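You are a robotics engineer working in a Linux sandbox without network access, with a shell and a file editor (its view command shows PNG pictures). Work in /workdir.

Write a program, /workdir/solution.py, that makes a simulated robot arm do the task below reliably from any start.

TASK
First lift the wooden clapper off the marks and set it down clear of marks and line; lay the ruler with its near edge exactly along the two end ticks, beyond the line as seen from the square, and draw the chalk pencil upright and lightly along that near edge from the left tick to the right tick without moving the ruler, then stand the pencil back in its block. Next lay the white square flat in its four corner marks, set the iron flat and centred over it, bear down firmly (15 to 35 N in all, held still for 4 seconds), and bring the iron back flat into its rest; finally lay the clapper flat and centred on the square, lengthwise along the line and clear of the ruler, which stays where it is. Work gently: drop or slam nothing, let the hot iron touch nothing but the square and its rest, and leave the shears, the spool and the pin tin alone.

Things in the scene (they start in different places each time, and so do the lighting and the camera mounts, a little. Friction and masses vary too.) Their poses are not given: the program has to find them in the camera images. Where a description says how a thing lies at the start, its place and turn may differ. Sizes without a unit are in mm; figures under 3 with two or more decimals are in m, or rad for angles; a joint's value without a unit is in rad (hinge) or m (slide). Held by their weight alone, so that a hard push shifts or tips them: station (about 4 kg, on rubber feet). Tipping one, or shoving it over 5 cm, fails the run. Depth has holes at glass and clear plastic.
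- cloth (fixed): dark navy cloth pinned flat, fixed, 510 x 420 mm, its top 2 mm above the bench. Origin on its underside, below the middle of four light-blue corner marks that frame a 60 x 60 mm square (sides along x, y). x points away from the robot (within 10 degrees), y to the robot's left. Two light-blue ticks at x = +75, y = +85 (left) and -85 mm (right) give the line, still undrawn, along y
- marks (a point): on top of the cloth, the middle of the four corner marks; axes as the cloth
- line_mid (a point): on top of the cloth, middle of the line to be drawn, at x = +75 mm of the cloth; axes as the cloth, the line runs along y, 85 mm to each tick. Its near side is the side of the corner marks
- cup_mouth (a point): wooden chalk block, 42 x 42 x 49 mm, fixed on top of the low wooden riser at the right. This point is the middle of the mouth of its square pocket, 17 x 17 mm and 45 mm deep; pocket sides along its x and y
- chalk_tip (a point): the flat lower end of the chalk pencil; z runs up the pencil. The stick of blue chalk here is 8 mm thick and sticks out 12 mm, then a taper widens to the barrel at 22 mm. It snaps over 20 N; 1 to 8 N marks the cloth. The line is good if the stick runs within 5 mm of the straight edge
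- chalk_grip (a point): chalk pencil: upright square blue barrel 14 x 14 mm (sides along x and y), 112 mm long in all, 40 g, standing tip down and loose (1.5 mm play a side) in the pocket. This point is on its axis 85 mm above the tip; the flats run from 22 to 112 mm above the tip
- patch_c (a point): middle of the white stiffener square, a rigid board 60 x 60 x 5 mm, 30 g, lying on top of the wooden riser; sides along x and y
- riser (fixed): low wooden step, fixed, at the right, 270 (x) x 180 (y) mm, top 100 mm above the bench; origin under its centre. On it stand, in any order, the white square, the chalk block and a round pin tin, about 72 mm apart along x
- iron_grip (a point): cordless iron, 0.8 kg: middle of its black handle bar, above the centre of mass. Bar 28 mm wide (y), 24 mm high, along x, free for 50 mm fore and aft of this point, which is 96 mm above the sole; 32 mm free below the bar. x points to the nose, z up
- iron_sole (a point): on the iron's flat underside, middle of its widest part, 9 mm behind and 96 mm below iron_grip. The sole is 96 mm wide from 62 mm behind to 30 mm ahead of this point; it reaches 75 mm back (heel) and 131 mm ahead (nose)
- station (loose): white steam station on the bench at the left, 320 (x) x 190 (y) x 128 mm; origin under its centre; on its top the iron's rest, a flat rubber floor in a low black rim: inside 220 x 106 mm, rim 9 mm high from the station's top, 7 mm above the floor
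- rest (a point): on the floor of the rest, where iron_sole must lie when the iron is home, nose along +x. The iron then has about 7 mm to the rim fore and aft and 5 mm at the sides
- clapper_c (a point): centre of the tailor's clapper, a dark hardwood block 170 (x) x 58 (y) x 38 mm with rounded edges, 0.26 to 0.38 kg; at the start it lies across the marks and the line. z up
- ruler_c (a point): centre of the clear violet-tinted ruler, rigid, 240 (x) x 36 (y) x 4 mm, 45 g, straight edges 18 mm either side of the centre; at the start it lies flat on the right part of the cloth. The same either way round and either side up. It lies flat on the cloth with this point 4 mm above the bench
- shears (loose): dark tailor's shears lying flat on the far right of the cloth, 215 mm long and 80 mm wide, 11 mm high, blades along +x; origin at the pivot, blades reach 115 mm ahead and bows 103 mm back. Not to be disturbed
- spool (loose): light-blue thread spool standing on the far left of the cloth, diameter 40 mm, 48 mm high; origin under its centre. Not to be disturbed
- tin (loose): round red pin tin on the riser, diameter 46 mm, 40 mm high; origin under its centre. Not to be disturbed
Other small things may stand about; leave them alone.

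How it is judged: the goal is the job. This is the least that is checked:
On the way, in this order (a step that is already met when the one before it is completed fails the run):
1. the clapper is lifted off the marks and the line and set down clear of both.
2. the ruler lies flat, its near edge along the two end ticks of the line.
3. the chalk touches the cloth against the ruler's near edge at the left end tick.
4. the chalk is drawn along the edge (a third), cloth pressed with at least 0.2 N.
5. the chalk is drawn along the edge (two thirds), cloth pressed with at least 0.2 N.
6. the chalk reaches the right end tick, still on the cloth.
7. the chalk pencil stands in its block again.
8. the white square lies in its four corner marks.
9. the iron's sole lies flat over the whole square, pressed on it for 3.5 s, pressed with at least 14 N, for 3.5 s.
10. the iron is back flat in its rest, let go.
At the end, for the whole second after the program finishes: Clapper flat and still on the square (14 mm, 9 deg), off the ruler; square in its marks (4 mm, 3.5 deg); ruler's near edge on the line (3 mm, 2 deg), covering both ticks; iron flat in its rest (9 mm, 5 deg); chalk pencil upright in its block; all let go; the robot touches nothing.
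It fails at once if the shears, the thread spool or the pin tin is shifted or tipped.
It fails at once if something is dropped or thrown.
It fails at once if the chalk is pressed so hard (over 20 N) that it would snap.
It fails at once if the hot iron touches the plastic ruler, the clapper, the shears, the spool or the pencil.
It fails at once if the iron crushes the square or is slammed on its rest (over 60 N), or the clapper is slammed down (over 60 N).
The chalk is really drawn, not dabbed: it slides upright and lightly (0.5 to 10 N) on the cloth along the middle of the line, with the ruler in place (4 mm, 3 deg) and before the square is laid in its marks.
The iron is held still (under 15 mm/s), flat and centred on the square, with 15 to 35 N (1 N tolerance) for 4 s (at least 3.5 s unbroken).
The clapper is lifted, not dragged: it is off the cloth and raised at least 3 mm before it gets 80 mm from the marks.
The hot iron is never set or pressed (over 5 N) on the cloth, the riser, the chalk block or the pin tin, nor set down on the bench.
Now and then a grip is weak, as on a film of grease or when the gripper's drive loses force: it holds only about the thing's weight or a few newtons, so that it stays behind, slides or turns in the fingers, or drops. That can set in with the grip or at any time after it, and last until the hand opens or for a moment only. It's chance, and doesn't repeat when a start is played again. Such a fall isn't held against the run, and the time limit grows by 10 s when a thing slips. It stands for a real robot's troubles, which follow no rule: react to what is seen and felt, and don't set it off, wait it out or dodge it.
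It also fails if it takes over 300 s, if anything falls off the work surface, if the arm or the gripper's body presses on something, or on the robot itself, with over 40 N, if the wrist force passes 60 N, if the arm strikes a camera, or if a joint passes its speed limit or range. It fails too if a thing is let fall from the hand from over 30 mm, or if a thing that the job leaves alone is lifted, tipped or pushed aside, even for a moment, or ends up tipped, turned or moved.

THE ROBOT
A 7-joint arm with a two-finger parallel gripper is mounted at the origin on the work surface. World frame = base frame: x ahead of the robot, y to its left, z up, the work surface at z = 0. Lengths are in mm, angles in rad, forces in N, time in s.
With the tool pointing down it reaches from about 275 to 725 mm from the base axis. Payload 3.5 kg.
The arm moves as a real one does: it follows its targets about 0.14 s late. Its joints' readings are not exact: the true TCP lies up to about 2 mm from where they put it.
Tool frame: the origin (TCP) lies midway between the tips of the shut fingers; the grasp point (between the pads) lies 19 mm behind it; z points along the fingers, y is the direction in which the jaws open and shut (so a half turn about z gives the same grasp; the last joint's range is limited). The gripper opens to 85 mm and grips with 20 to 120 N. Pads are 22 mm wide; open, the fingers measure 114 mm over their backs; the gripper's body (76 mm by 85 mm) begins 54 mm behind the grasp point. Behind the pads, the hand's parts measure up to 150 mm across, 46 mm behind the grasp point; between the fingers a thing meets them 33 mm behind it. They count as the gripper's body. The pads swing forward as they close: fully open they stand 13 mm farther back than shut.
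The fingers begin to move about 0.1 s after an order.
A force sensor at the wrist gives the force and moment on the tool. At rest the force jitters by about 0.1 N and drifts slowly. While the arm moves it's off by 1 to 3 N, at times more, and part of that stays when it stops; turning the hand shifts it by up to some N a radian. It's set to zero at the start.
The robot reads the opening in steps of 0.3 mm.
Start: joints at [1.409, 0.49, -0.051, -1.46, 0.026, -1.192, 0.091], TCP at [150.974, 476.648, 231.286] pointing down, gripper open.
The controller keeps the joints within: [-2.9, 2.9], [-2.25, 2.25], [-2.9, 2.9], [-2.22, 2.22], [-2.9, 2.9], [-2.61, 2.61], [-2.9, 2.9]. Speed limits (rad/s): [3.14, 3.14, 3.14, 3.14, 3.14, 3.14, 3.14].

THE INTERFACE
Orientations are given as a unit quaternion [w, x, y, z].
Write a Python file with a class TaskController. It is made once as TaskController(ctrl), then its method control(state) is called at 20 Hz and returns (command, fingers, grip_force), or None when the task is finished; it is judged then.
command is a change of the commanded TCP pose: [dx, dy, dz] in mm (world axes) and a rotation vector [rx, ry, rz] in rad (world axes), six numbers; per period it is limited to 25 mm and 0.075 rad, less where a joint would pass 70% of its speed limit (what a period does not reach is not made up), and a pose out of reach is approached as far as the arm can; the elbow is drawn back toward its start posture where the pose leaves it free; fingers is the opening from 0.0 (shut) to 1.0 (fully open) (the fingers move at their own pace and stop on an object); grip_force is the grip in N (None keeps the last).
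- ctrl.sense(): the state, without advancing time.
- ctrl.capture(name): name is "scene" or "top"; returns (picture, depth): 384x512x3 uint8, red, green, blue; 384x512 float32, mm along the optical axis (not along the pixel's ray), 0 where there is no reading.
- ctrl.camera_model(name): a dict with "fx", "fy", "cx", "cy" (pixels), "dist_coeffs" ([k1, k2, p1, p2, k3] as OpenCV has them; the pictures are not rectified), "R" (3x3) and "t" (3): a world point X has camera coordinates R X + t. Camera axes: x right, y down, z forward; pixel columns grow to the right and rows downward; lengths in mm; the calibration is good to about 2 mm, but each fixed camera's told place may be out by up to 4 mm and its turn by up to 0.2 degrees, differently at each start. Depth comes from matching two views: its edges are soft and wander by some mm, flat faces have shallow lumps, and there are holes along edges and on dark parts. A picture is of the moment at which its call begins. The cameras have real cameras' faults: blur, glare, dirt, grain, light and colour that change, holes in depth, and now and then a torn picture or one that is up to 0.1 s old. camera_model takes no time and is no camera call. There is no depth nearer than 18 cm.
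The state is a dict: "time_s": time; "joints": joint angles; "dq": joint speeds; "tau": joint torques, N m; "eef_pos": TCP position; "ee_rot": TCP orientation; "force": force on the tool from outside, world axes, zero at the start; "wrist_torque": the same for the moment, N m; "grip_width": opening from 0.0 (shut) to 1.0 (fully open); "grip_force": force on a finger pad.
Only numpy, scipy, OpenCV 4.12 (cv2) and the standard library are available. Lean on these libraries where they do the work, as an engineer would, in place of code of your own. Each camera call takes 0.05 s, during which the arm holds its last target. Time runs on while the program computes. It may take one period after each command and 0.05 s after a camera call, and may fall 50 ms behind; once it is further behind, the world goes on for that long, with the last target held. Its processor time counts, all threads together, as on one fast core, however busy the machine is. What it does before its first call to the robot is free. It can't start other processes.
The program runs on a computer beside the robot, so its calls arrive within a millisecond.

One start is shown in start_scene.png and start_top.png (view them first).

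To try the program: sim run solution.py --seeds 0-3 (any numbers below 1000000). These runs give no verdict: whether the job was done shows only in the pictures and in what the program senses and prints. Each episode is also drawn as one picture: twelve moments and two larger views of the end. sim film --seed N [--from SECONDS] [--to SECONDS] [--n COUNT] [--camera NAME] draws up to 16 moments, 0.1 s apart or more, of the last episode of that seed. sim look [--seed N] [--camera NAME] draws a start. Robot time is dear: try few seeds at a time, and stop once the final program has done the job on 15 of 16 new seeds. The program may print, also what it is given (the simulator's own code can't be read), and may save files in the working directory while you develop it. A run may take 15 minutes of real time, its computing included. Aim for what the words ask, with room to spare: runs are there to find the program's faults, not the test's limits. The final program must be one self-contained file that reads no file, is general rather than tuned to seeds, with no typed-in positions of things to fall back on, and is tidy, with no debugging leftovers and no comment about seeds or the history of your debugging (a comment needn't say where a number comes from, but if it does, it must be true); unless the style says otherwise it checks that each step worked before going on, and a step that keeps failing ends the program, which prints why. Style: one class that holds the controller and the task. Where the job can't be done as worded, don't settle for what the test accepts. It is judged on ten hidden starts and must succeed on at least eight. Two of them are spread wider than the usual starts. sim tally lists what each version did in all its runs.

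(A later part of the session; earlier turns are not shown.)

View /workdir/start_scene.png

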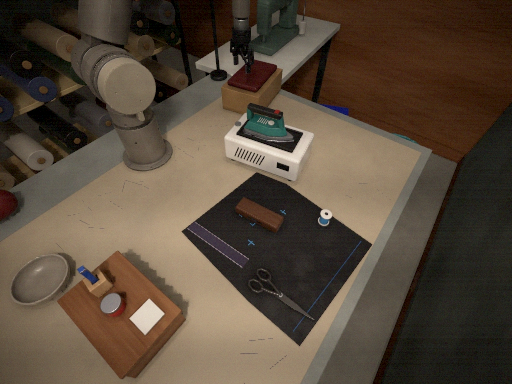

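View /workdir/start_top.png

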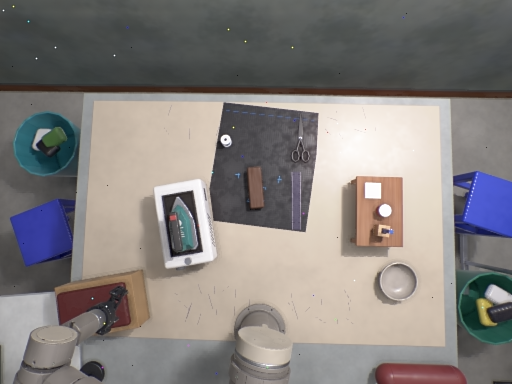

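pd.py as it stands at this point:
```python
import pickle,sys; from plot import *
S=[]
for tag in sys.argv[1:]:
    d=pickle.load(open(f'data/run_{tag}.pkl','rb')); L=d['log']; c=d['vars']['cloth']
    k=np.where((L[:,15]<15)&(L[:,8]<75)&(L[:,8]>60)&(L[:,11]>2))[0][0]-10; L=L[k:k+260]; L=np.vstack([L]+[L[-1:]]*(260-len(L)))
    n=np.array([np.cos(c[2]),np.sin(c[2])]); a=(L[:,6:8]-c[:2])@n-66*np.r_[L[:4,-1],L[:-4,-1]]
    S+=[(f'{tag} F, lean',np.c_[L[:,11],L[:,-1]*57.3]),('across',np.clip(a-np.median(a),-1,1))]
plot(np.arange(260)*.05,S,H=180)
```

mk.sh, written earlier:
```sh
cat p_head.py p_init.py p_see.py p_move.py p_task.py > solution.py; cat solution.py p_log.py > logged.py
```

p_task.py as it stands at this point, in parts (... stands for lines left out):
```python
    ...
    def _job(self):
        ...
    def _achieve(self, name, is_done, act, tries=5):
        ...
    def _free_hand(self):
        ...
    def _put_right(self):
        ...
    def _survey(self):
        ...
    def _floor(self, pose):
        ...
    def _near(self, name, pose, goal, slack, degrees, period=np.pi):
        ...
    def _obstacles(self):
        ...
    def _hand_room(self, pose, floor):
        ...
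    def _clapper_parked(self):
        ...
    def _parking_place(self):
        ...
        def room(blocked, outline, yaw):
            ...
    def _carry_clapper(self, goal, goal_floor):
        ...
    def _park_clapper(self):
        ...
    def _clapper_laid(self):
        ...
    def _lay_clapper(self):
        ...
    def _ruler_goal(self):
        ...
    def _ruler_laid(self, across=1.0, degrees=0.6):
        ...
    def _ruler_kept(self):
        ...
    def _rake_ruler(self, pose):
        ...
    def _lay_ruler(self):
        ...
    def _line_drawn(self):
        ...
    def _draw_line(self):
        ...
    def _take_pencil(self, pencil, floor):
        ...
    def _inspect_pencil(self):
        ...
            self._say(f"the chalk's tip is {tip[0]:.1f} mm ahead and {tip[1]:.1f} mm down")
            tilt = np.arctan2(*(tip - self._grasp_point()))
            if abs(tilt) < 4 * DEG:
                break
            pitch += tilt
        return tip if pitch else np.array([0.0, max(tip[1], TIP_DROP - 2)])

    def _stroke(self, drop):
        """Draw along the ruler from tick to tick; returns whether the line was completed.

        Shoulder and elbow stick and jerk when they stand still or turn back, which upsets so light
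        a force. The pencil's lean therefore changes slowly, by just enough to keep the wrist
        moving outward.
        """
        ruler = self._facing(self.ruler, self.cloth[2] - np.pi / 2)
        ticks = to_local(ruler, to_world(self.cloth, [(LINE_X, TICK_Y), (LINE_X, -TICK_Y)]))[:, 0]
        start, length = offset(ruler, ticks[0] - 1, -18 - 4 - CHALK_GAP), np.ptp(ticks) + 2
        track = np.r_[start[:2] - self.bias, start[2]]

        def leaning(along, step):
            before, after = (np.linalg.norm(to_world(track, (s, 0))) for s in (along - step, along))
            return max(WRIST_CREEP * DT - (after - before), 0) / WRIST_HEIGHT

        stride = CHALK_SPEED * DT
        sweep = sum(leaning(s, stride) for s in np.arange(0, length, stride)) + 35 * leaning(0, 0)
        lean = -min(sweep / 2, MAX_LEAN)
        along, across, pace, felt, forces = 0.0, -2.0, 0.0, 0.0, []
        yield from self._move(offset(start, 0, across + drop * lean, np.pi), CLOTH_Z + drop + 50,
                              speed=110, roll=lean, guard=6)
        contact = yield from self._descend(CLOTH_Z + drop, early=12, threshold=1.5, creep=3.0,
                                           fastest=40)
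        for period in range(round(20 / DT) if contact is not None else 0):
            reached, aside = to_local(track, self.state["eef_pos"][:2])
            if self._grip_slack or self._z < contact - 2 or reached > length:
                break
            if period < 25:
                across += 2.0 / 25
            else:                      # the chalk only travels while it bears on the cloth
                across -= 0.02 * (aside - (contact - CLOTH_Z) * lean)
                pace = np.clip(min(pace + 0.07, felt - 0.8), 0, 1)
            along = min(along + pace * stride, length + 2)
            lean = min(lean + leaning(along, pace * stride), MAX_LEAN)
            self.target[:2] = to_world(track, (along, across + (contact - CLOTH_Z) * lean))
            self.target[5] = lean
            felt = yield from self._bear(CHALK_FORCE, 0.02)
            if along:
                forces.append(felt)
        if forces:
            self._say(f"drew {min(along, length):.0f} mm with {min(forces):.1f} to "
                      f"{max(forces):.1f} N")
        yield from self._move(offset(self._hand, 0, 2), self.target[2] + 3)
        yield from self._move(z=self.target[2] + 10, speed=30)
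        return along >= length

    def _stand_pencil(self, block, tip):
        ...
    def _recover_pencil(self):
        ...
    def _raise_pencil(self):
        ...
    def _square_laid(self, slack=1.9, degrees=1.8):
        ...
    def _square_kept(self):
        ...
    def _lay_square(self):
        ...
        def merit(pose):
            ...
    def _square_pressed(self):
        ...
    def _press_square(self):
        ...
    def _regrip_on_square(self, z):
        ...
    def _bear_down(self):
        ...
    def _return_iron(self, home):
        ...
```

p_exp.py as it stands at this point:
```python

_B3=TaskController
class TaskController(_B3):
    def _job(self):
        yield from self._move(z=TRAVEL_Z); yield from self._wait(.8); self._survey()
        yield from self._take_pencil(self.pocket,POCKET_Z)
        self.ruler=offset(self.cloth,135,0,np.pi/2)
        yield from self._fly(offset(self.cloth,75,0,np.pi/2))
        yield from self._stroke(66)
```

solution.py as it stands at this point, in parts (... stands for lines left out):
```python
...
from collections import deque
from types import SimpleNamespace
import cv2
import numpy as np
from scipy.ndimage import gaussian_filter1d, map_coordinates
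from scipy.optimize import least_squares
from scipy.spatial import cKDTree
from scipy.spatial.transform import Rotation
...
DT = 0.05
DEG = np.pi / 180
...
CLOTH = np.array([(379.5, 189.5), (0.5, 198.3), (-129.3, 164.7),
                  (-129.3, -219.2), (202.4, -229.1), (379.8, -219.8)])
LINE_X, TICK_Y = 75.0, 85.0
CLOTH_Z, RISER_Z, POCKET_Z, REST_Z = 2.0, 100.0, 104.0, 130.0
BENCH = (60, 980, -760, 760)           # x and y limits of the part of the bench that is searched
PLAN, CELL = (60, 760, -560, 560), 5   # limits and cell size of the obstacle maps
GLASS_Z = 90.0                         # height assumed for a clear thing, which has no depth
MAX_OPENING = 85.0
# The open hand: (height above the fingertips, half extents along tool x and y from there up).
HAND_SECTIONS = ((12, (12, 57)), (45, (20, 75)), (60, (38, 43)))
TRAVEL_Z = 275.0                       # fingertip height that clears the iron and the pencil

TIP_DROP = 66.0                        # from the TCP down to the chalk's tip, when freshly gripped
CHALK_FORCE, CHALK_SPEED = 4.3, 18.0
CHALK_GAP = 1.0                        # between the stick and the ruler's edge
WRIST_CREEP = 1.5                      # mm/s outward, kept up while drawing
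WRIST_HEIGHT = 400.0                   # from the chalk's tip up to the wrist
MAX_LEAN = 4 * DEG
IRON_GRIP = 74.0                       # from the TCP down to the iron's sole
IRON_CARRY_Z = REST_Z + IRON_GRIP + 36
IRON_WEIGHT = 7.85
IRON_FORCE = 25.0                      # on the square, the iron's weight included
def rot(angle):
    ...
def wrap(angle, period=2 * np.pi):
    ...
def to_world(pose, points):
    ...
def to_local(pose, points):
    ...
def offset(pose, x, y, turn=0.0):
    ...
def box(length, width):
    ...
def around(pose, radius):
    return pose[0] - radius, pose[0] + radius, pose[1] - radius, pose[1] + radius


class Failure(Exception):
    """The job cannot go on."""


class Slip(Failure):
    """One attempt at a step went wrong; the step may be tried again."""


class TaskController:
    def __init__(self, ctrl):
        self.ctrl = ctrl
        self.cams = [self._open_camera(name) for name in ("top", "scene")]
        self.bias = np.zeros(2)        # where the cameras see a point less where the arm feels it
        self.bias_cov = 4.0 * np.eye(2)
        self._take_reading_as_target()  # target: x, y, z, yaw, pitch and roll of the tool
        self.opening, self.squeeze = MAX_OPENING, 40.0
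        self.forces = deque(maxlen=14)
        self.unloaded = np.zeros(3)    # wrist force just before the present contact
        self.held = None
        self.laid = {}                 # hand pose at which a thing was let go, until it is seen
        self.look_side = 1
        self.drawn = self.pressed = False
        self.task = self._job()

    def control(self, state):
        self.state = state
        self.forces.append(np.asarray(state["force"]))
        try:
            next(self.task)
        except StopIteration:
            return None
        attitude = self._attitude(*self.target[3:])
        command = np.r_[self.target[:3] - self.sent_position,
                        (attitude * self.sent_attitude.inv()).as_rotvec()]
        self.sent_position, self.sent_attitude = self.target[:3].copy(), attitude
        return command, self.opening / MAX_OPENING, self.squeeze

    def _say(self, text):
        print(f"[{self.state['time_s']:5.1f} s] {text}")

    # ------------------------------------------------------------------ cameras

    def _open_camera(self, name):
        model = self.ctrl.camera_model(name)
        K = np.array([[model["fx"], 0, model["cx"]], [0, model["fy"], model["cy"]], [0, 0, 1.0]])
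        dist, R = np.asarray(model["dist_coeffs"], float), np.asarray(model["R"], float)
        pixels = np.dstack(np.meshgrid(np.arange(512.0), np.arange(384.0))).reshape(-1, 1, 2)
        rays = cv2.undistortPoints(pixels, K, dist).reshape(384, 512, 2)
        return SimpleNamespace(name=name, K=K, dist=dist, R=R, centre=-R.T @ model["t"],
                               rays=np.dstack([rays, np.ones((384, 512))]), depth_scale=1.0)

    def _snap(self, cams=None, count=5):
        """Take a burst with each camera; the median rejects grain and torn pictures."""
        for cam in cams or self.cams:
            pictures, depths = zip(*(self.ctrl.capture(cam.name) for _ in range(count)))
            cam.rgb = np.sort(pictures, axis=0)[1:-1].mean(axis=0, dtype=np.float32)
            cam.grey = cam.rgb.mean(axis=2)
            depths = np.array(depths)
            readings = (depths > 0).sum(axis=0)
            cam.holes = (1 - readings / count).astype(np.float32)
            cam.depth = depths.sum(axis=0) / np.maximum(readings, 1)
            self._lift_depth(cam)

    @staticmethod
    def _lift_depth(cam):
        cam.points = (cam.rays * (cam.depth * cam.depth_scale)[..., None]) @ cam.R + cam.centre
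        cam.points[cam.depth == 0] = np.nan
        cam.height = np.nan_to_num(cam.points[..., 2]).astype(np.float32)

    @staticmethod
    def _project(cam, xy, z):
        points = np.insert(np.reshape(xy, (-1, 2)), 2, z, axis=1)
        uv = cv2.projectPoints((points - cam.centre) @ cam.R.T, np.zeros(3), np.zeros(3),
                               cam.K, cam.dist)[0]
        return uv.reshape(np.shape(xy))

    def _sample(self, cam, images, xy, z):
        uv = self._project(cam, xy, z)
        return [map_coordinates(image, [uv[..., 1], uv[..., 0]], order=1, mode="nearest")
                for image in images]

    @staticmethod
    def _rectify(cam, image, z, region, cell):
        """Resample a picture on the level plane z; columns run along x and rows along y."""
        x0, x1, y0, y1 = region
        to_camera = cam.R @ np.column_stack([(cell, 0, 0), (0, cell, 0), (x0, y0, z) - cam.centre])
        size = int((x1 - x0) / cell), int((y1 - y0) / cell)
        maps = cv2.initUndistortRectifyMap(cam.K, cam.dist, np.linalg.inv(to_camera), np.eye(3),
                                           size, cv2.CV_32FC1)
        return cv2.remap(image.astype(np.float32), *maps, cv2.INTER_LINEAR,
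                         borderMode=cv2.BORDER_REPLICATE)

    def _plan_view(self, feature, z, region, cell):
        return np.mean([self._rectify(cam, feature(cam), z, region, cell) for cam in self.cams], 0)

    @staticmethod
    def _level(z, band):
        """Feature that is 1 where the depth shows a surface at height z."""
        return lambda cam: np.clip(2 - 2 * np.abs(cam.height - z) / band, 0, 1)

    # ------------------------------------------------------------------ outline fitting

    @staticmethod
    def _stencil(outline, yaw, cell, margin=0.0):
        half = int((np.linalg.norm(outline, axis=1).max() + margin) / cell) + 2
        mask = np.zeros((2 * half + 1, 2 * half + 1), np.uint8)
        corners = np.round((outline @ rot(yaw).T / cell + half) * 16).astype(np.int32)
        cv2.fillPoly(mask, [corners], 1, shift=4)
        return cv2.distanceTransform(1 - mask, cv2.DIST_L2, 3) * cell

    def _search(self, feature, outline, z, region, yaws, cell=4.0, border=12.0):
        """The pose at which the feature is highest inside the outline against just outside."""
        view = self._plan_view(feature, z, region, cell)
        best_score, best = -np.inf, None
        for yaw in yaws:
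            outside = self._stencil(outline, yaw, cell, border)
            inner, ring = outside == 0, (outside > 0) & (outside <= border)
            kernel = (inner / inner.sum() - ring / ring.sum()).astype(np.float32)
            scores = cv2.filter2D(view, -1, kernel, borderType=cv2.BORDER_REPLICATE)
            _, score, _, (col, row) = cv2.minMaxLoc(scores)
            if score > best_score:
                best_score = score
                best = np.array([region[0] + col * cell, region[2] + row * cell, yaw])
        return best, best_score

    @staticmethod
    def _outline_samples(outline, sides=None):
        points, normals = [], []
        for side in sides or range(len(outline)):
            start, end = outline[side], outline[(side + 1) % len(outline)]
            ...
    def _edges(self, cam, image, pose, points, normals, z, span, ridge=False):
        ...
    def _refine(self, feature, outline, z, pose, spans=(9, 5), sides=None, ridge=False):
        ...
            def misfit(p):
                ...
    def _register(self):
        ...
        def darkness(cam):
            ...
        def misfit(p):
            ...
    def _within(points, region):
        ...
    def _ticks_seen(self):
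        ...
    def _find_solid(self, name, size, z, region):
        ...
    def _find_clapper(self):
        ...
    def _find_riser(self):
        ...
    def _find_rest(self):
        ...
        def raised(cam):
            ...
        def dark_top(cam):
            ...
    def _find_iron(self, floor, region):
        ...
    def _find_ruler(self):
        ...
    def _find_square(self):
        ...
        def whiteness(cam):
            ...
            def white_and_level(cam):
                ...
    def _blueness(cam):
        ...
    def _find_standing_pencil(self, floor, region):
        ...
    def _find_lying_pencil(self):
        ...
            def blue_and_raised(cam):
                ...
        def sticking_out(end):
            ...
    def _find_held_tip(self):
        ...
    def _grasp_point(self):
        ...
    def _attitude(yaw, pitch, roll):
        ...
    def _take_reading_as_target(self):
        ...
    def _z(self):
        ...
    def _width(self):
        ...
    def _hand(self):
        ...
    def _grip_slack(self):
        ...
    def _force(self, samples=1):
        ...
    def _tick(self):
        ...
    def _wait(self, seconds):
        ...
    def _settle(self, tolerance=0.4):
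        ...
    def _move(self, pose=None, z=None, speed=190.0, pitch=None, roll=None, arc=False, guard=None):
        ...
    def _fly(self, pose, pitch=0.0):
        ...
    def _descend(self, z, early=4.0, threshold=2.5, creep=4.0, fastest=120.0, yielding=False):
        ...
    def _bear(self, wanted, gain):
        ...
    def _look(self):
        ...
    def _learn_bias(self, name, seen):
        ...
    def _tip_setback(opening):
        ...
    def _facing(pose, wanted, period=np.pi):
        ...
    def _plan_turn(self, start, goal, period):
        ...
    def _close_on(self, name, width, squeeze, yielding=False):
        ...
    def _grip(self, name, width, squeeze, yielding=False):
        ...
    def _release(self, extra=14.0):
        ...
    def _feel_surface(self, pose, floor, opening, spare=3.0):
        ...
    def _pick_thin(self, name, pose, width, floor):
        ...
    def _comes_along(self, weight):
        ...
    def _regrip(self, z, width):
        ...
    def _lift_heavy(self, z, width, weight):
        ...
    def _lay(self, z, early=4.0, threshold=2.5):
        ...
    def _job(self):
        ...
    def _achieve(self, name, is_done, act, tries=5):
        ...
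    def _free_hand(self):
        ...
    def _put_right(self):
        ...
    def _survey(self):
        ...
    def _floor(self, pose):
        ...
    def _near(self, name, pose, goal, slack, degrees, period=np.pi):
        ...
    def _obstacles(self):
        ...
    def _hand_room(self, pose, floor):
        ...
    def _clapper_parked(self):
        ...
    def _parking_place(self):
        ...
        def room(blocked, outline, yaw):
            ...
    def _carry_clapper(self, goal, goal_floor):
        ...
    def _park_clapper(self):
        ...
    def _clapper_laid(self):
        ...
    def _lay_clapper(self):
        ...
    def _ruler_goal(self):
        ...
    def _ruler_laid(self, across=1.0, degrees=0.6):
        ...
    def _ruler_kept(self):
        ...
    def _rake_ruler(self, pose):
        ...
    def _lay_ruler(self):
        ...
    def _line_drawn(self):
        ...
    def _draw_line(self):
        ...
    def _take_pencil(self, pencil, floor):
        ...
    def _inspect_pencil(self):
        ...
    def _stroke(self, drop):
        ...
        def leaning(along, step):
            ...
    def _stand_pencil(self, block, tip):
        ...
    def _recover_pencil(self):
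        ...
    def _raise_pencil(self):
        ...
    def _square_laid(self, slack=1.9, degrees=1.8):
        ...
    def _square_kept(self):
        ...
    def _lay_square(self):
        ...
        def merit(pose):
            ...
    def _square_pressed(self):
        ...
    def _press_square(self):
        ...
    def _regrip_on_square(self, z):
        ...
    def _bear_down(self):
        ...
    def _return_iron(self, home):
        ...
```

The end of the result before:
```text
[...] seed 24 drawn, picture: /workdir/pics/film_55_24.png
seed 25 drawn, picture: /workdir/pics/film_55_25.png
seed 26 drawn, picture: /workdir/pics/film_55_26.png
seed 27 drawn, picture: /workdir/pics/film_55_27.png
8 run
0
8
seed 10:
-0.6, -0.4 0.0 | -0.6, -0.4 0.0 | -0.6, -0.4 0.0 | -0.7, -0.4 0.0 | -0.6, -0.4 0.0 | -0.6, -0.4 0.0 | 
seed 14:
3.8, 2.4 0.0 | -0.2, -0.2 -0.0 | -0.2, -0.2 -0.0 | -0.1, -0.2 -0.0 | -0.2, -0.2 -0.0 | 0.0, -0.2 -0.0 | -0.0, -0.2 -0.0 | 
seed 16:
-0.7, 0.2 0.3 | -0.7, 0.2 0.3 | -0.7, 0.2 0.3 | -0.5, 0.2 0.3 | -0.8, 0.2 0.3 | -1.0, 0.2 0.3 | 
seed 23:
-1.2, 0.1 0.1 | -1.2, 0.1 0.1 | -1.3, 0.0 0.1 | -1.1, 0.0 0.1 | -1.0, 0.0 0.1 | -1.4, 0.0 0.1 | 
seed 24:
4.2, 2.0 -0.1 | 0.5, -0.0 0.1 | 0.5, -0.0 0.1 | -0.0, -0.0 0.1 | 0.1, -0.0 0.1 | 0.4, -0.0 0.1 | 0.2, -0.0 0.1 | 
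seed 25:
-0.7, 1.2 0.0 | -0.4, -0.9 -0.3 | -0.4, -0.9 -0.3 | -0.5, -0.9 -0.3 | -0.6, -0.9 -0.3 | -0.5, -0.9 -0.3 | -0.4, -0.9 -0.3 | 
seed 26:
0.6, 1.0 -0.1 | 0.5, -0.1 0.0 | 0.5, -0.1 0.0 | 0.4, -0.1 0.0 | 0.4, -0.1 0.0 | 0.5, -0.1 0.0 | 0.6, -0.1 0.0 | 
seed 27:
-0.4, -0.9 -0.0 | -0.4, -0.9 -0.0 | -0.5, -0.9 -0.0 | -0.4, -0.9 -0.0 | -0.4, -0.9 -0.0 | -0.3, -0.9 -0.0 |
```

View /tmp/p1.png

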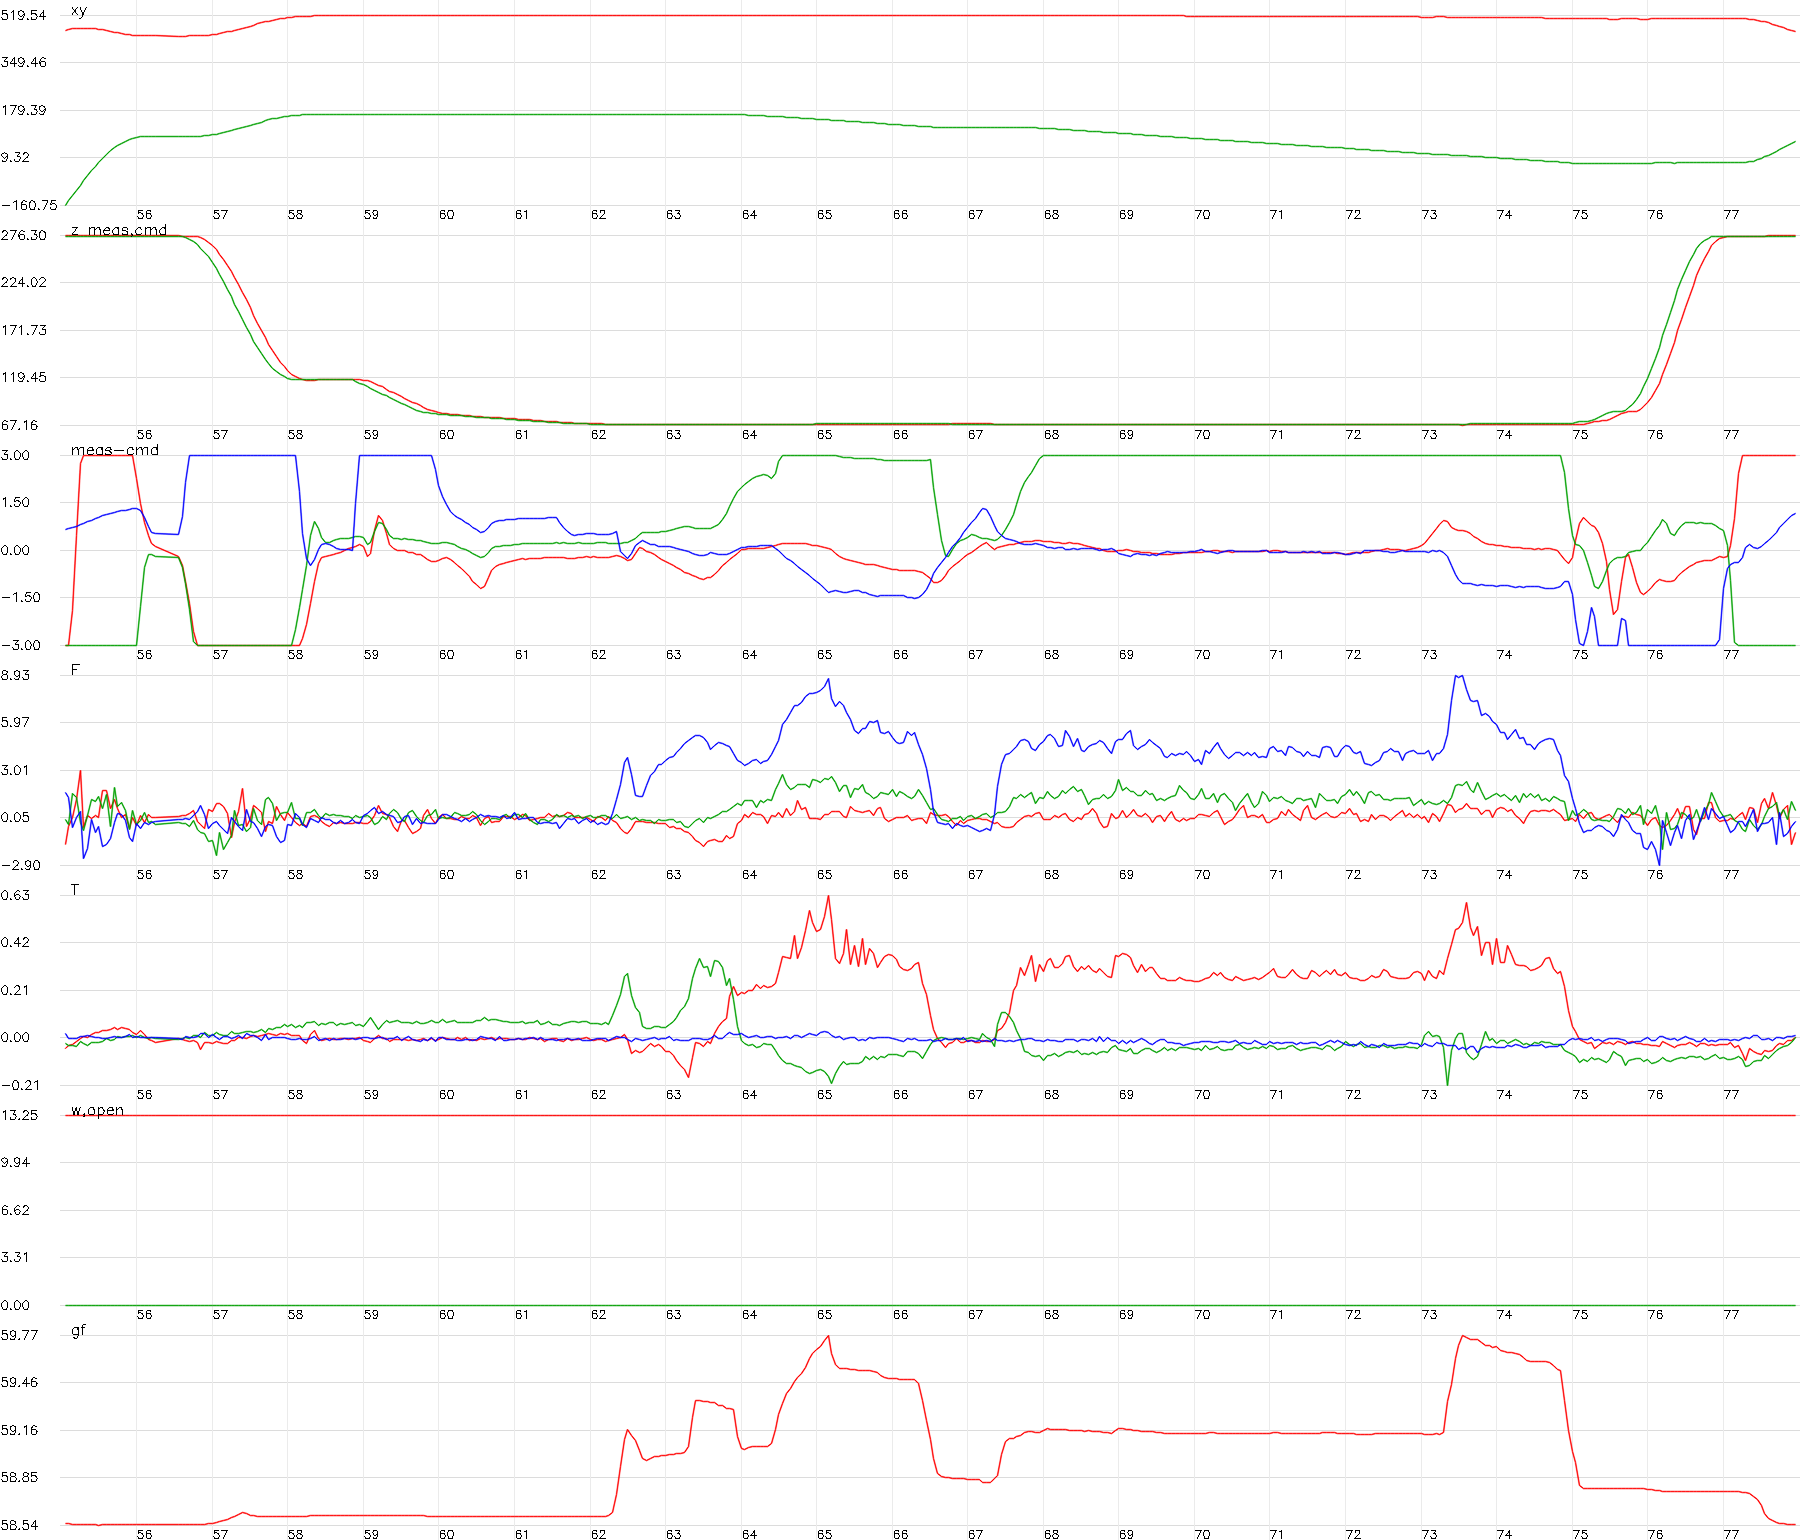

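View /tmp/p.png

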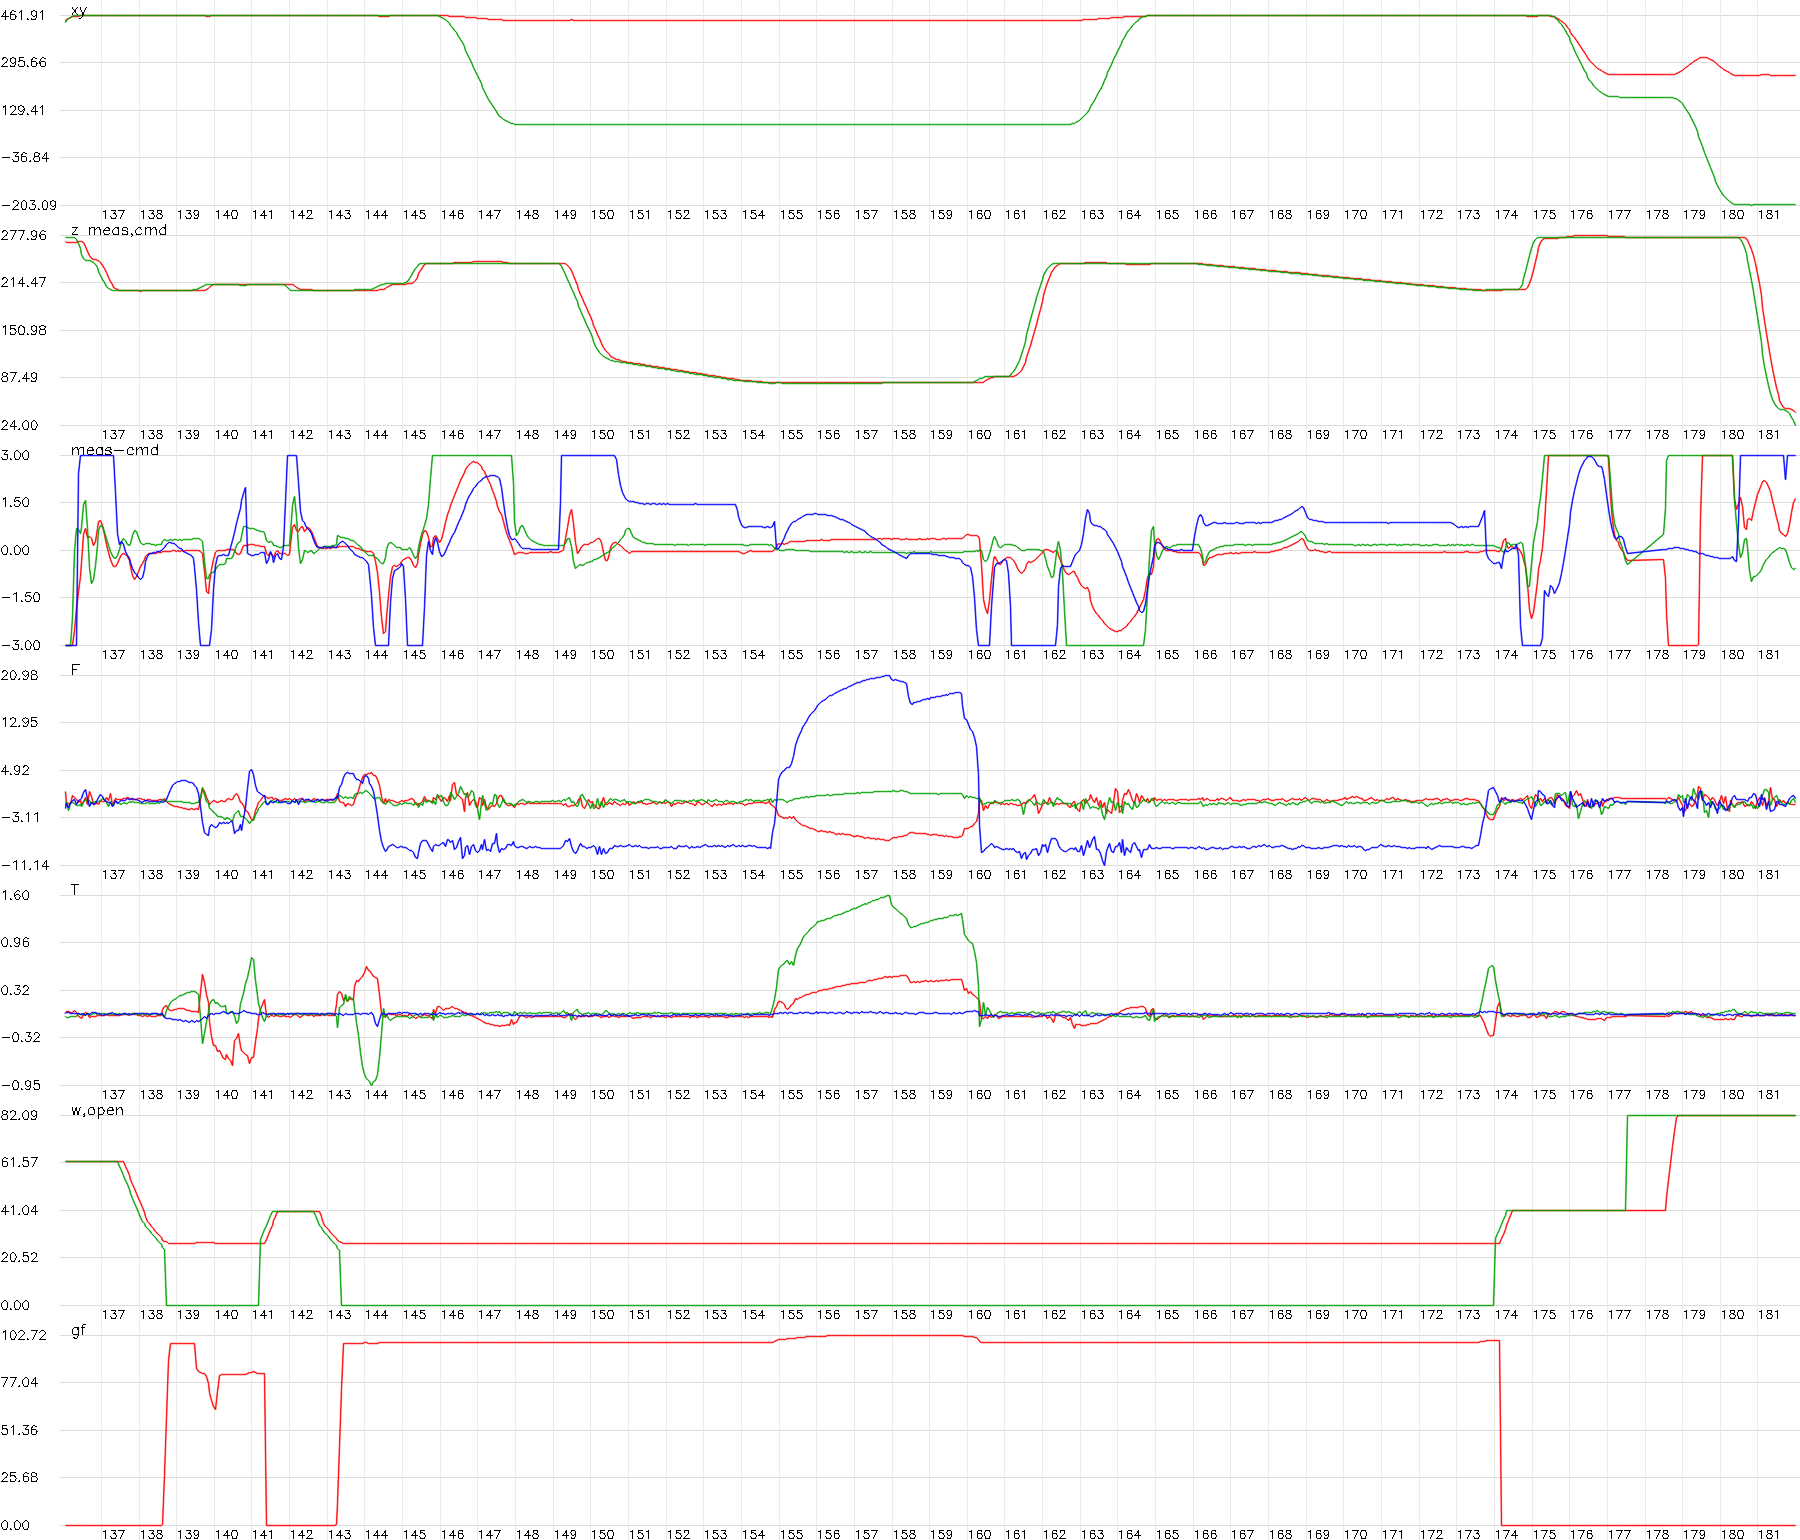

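```bash
cd /workdir; python3 - <<'E'
import pickle,numpy as np
np.set_printoptions(suppress=True,precision=2,linewidth=200)
A=[];B=[]
for t in (1163,14985,7038,37095,21394,24283,8393,9961):
    d=pickle.load(open(f'data/run_{t}.pkl','rb')); L=d['log']; c=d['vars']['cloth']
    k=np.where((L[:,15]<15)&(L[:,8]<75)&(L[:,8]>60)&(L[:,11]>2.5))[0]; M=L[k[0]+45:k[-1]-5]; n=np.array([np.cos(c[2]),np.sin(c[2])])
    tip=M[:,6:8]-66*M[:,-1:]*n; r=np.linalg.norm(tip,axis=1); s=slice(None,None,20)
    dr=np.diff(r[s]); dl=np.diff(M[s,-1]); dq=np.diff(M[s,18:25],axis=0)*1e3
    print(t,c.round(2),'lean',np.degrees(M[[0,-1],-1]).round(1),'\n  dr',dr,'\n  dq2',dq[:,1],'\n  dq4',dq[:,3])
    A.append(np.c_[dr,dl,np.diff(np.arctan2(tip[s,1],tip[s,0]))]); B.append(dq[:,[1,3]])
s=np.linalg.lstsq(np.vstack(A),np.vstack(B),rcond=None)[0]; print(s, s[1]/s[0], s[2]/s[0])
E
```

```text
1163 [443.92  85.22  -0.12] lean [-2.7  4. ] 
  dr [-7.36 -5.8   0.74 -5.16 -5.38 -4.51 -4.04 -3.37 -2.51] 
  dq2 [-1.27 -1.71  3.11  0.45  1.01  1.83  2.25  2.7  -0.38] 
  dq4 [ 4.95  4.61  5.85  4.49  5.34  5.76  5.82  5.84 -2.3 ]
14985 [575.03 -32.1   -0.11] lean [-1.   1.7] 
  dr [-2.58 -2.16 -1.59 -1.13 -0.62 -0.12  0.3   0.87] 
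  dq2 [3.06 3.06 3.25 3.24 3.27 3.27 3.2  3.19] 
  dq4 [8.26 8.22 8.09 7.78 7.61 7.44 7.25 7.19]
7038 [ 429.75 -107.37    0.11] lean [0.1 0.1] 
  dr [3.   3.98 4.4  4.99 5.56 6.1  6.7  7.19] 
  dq2 [5.05 5.51 6.08 6.78 7.42 8.16 8.99 9.74] 
  dq4 [11.1  12.82 14.35 16.12 17.95 19.79 21.73 23.62]
37095 [547.33  71.12  -0.05] lean [-2.  3.] 
  dr [-4.51 -3.99 -3.55 -3.05 -2.53 -1.98 -1.5  -1.02] 
  dq2 [1.54 1.96 2.35 2.59 2.89 3.03 3.08 3.14] 
  dq4 [7.1  7.26 7.21 7.31 7.33 7.17 7.07 6.94]
21394 [522.52  77.95   0.  ] lean [-1.8  2.7] 
  dr [-4.01 -3.62 -3.13 -2.6  -2.12 -1.47 -1.06 -0.46] 
  dq2 [1.86 2.27 2.5  2.61 2.81 2.91 2.89 2.9 ] 
  dq4 [7.56 7.4  7.14 7.06 6.9  6.72 6.49 6.36]
24283 [ 456.68 -107.84   -0.04] lean [0.1 0.3] 
  dr [0.63 1.41 1.89 2.45 3.05 3.6  4.19 4.73] 
  dq2 [2.81 2.42 2.88 3.61 4.42 5.18 6.01 6.86] 
  dq4 [ 6.06  5.66  6.56  8.41 10.39 12.31 14.29 16.26]
8393 [493.4   84.09   0.06] lean [-1.4  2.3] 
  dr [-3.63 -3.09 -2.57 -2.07 -1.4  -0.94 -0.31  0.18] 
  dq2 [1.99 2.23 2.4  2.52 2.64 2.62 2.62 2.59] 
  dq4 [7.12 6.98 6.66 6.45 6.28 5.95 5.87 5.59]
9961 [526.25  89.8   -0.05] lean [-2.4  3.6] 
  dr [-5.3  -4.74 -4.28 -3.81 -3.28 -2.75 -2.25 -1.71] 
  dq2 [0.89 1.45 1.92 2.32 2.58 2.89 2.99 3.1 ] 
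  dq4 [6.75 6.91 6.95 6.95 7.04 7.05 6.84 6.72]
[[   1.06    2.77]
 [ 334.5  1140.74]
 [ -54.71  -80.73]] [314.54 411.53] [-51.44 -29.12]
```

```bash
cd /workdir; python3 - <<'E'
s=open('p_task.py').read()
a=s.index("    def _stroke"); b=s.index("        if forces:")
s=s[:a]+'''    @staticmethod
    def _lean_step(track, along, step, creep):
        """The change of lean that keeps the wrist's reach changing by at least `creep` mm/s."""
        before, after = (np.linalg.norm(to_world(track, (s, 0))) for s in (along - step, along))
        missing = creep * DT - (after - before)
        return missing / WRIST_HEIGHT if missing * creep > 0 else 0.0

    def _plan_lean(self, track, length):
        """The wrist's creep, outward or inward, that needs the least lean; and the first lean."""
        stride = CHALK_SPEED * DT
        sweeps = {creep: 35 * self._lean_step(track, 0, 0, creep)
                  + sum(self._lean_step(track, s, stride, creep)
                        for s in np.arange(0, length, stride)) for creep in WRIST_CREEPS}
        creep = min(sweeps, key=lambda creep: abs(sweeps[creep]))
        return creep, -sweeps[creep] / 2

    def _stroke(self, drop):
        """Draw along the ruler from tick to tick; returns whether the line was completed.

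        Shoulder and elbow stick and jerk when they stand still or turn back, which upsets so light
        a force. The pencil's lean therefore changes by a few degrees along the line, just enough
        to keep them turning one way.
        """
        ruler = self._facing(self.ruler, self.cloth[2] - np.pi / 2)
        ticks = to_local(ruler, to_world(self.cloth, [(LINE_X, TICK_Y), (LINE_X, -TICK_Y)]))[:, 0]
        start, length = offset(ruler, ticks[0] - 1, -18 - 4 - CHALK_GAP), np.ptp(ticks) + 2
        track = np.r_[start[:2] - self.bias, start[2]]
        creep, lean = self._plan_lean(track, length)
        along, across, pace, felt, forces = 0.0, -2.0, 0.0, 0.0, []
        yield from self._move(offset(start, 0, across + drop * lean, np.pi), CLOTH_Z + drop + 50,
                              speed=110, roll=lean, guard=6)
        contact = yield from self._descend(CLOTH_Z + drop, early=12, threshold=1.5, creep=3.0,
                                           fastest=40)
        for period in range(round(20 / DT) if contact is not None else 0):
            reached, aside = to_local(track, self.state["eef_pos"][:2])
            if self._grip_slack or self._z < contact - 2 or reached > length:
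                break
            closing_in = period < 25
            if closing_in:
                across += 2.0 / 25
            else:                      # the chalk only travels while it bears on the cloth
                across -= 0.02 * (aside - (contact - CLOTH_Z) * lean)
                pace = np.clip(min(pace + 0.07, felt - 1.5), 0, 1)
            step = pace * CHALK_SPEED * DT
            along = min(along + step, length + 2)
            lean = np.clip(lean + self._lean_step(track, along, step, creep), -MAX_LEAN, MAX_LEAN)
            self.target[:2] = to_world(track, (along, across + (contact - CLOTH_Z) * lean))
            self.target[5] = lean
            if closing_in and creep < 0:       # the joints turn back while the chalk is just clear
                self.target[2] = contact + 0.6
                yield from self._tick()
            else:
                felt = yield from self._bear(CHALK_FORCE, 0.02)
            if along > 1:
                forces.append(felt)
'''+s[b:]
open('p_task.py','w').write(s)
s=open('p_head.py').read()
s=s.replace("WRIST_CREEP = 1.5                      # mm/s outward, kept up while drawing","WRIST_CREEPS = (1.5, -4.0)             # mm/s outward or inward, kept up while drawing")
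open('p_head.py','w').write(s)
E
sh mk.sh; sed -i 's/self.cloth,135,0/self.cloth,125,0/' p_exp.py; cat logged.py p_exp.py > exp.py; sim run exp.py --seeds 23,27,26,7,12 | tee /tmp/o | grep -v "drawn\|printed\|peaks"; python3 pd.py $(grep LOG /tmp/o | awk '{print $2}')
```

View /tmp/p.png

```text
seed 23: ran (33.62 s, 0.37 s of it while the program computed)
    [ 31.7 s] drew 172 mm with 3.0 to 5.1 N
    LOG 1163 bias [0. 0.] [('pen', 0.1)]
seed 27: ran (34.46 s, 0.36 s of it while the program computed)
    [ 32.5 s] drew 172 mm with 0.7 to 5.3 N
    LOG 9961 bias [0. 0.] [('pen', 0.3)]
seed 26: ran (34.81 s, 0.36 s of it while the program computed)
    [ 32.9 s] drew 172 mm with 3.3 to 5.6 N
    LOG 8393 bias [0. 0.] [('pen', -0.7)]
seed 7: ran (33.47 s, 0.37 s of it while the program computed)
    [ 31.5 s] drew 172 mm with 0.8 to 5.2 N
    LOG 13039 bias [0. 0.] [('pen', 0.4)]
seed 12: ran (35.43 s, 0.38 s of it while the program computed)
    [ 33.5 s] drew 172 mm with 0.3 to 5.8 N
    LOG 939 bias [0. 0.] [('pen', 0.1)]
5 run
```

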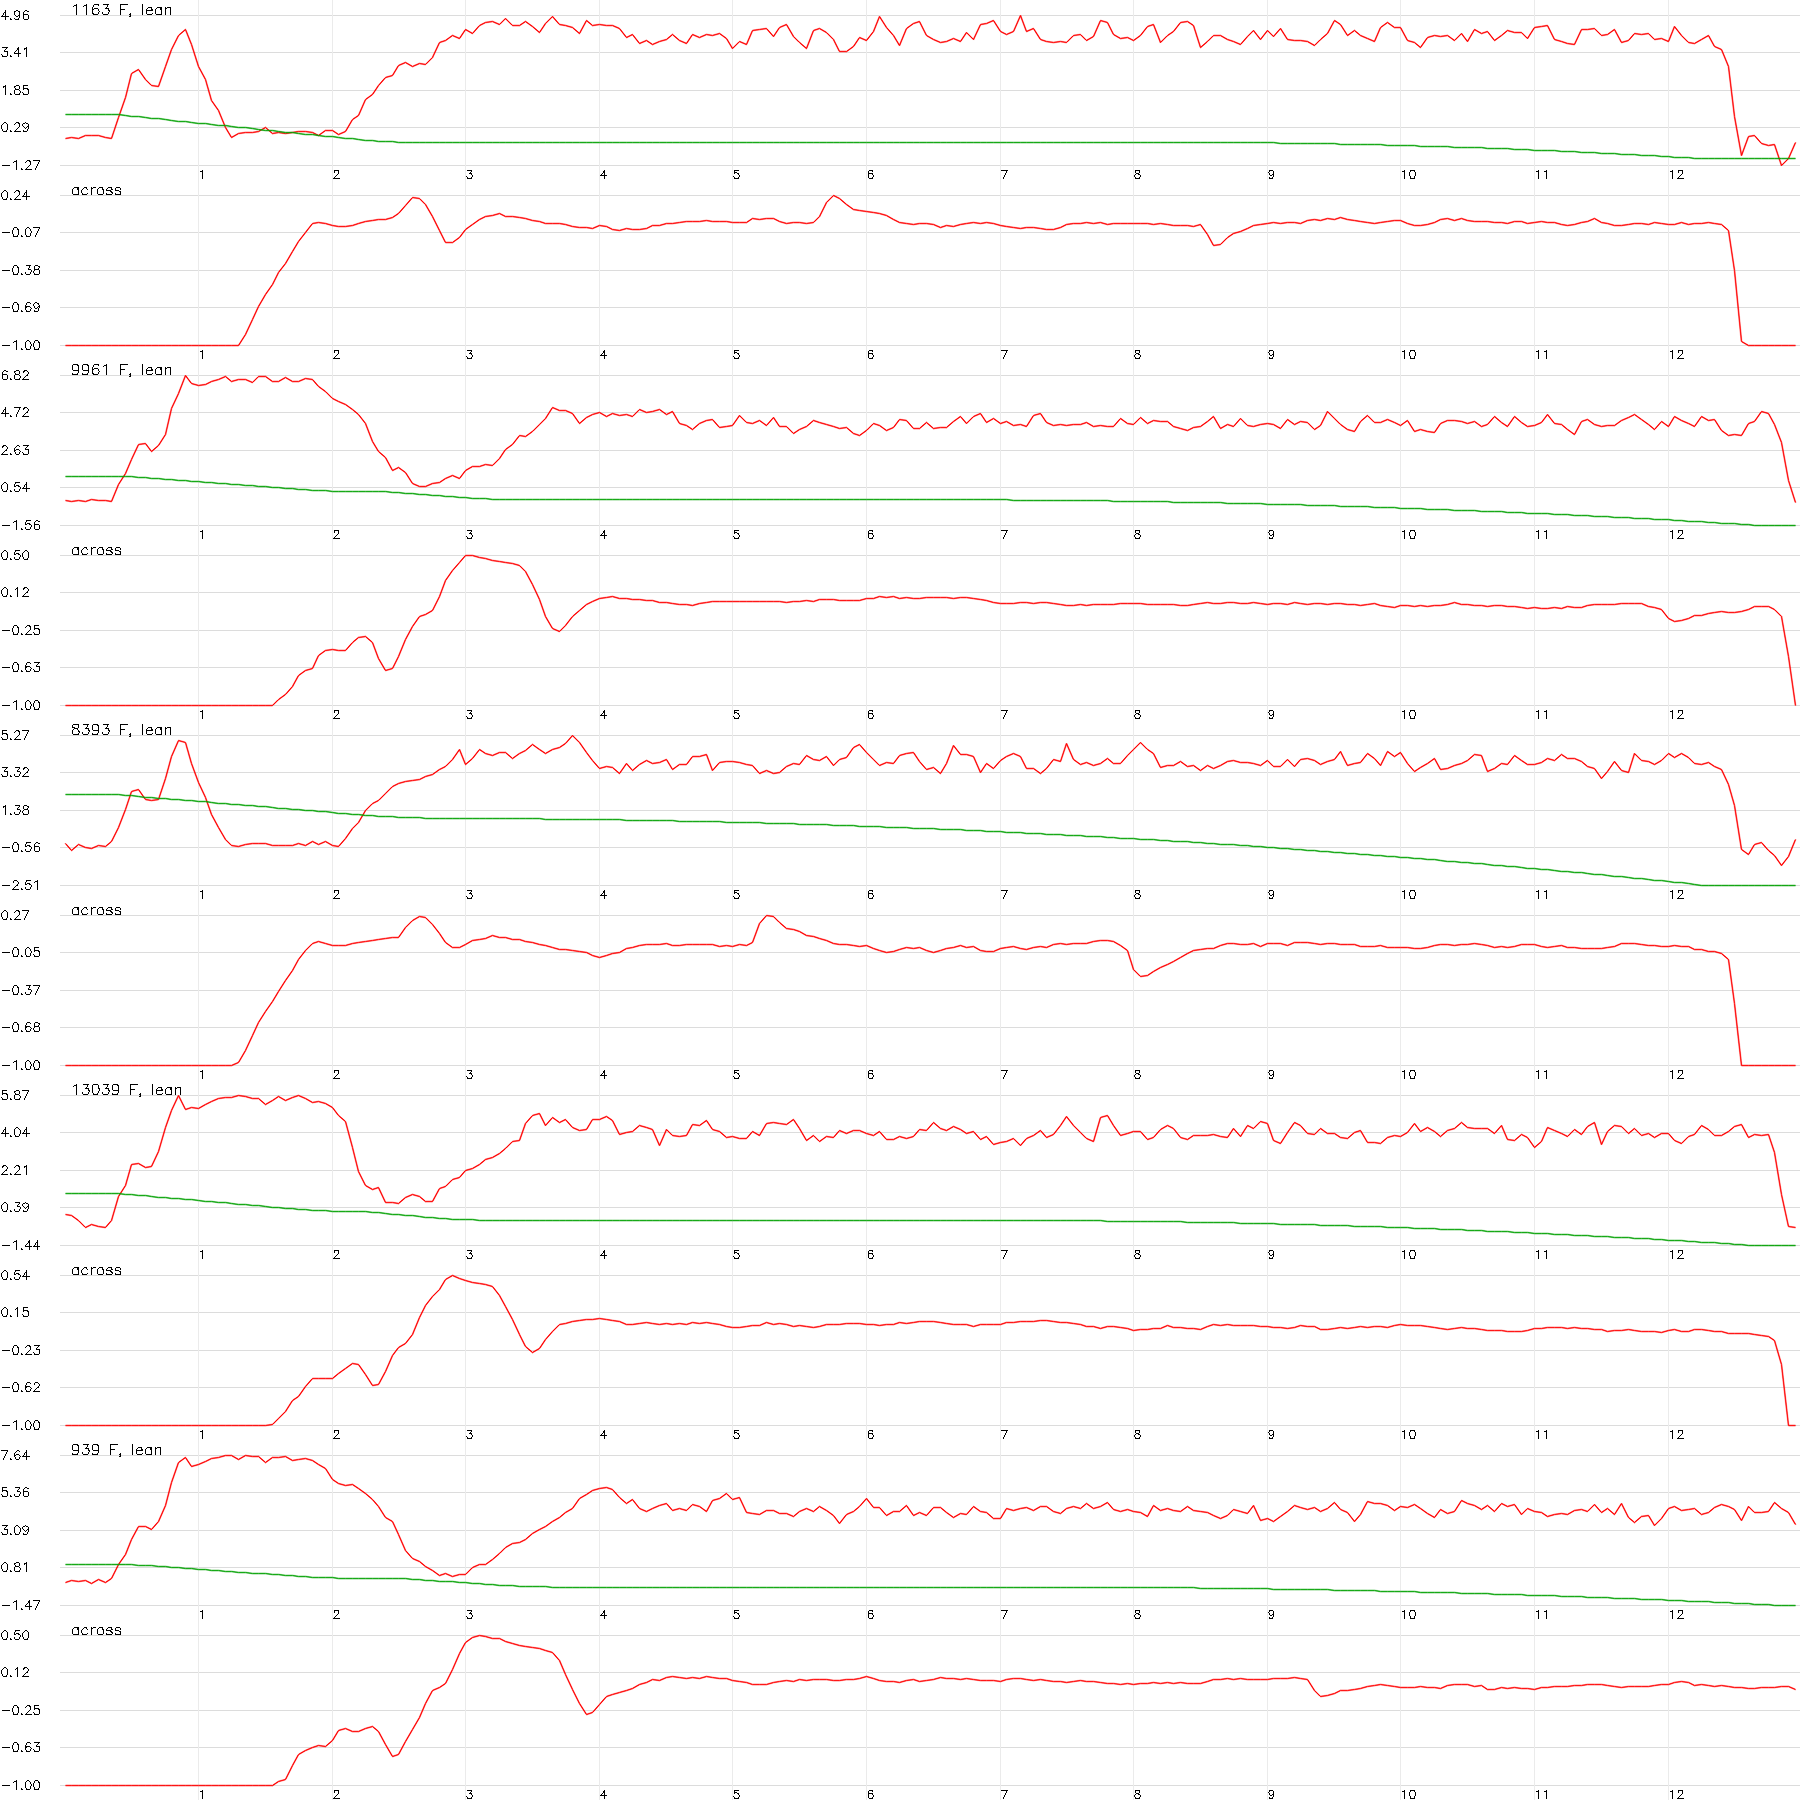

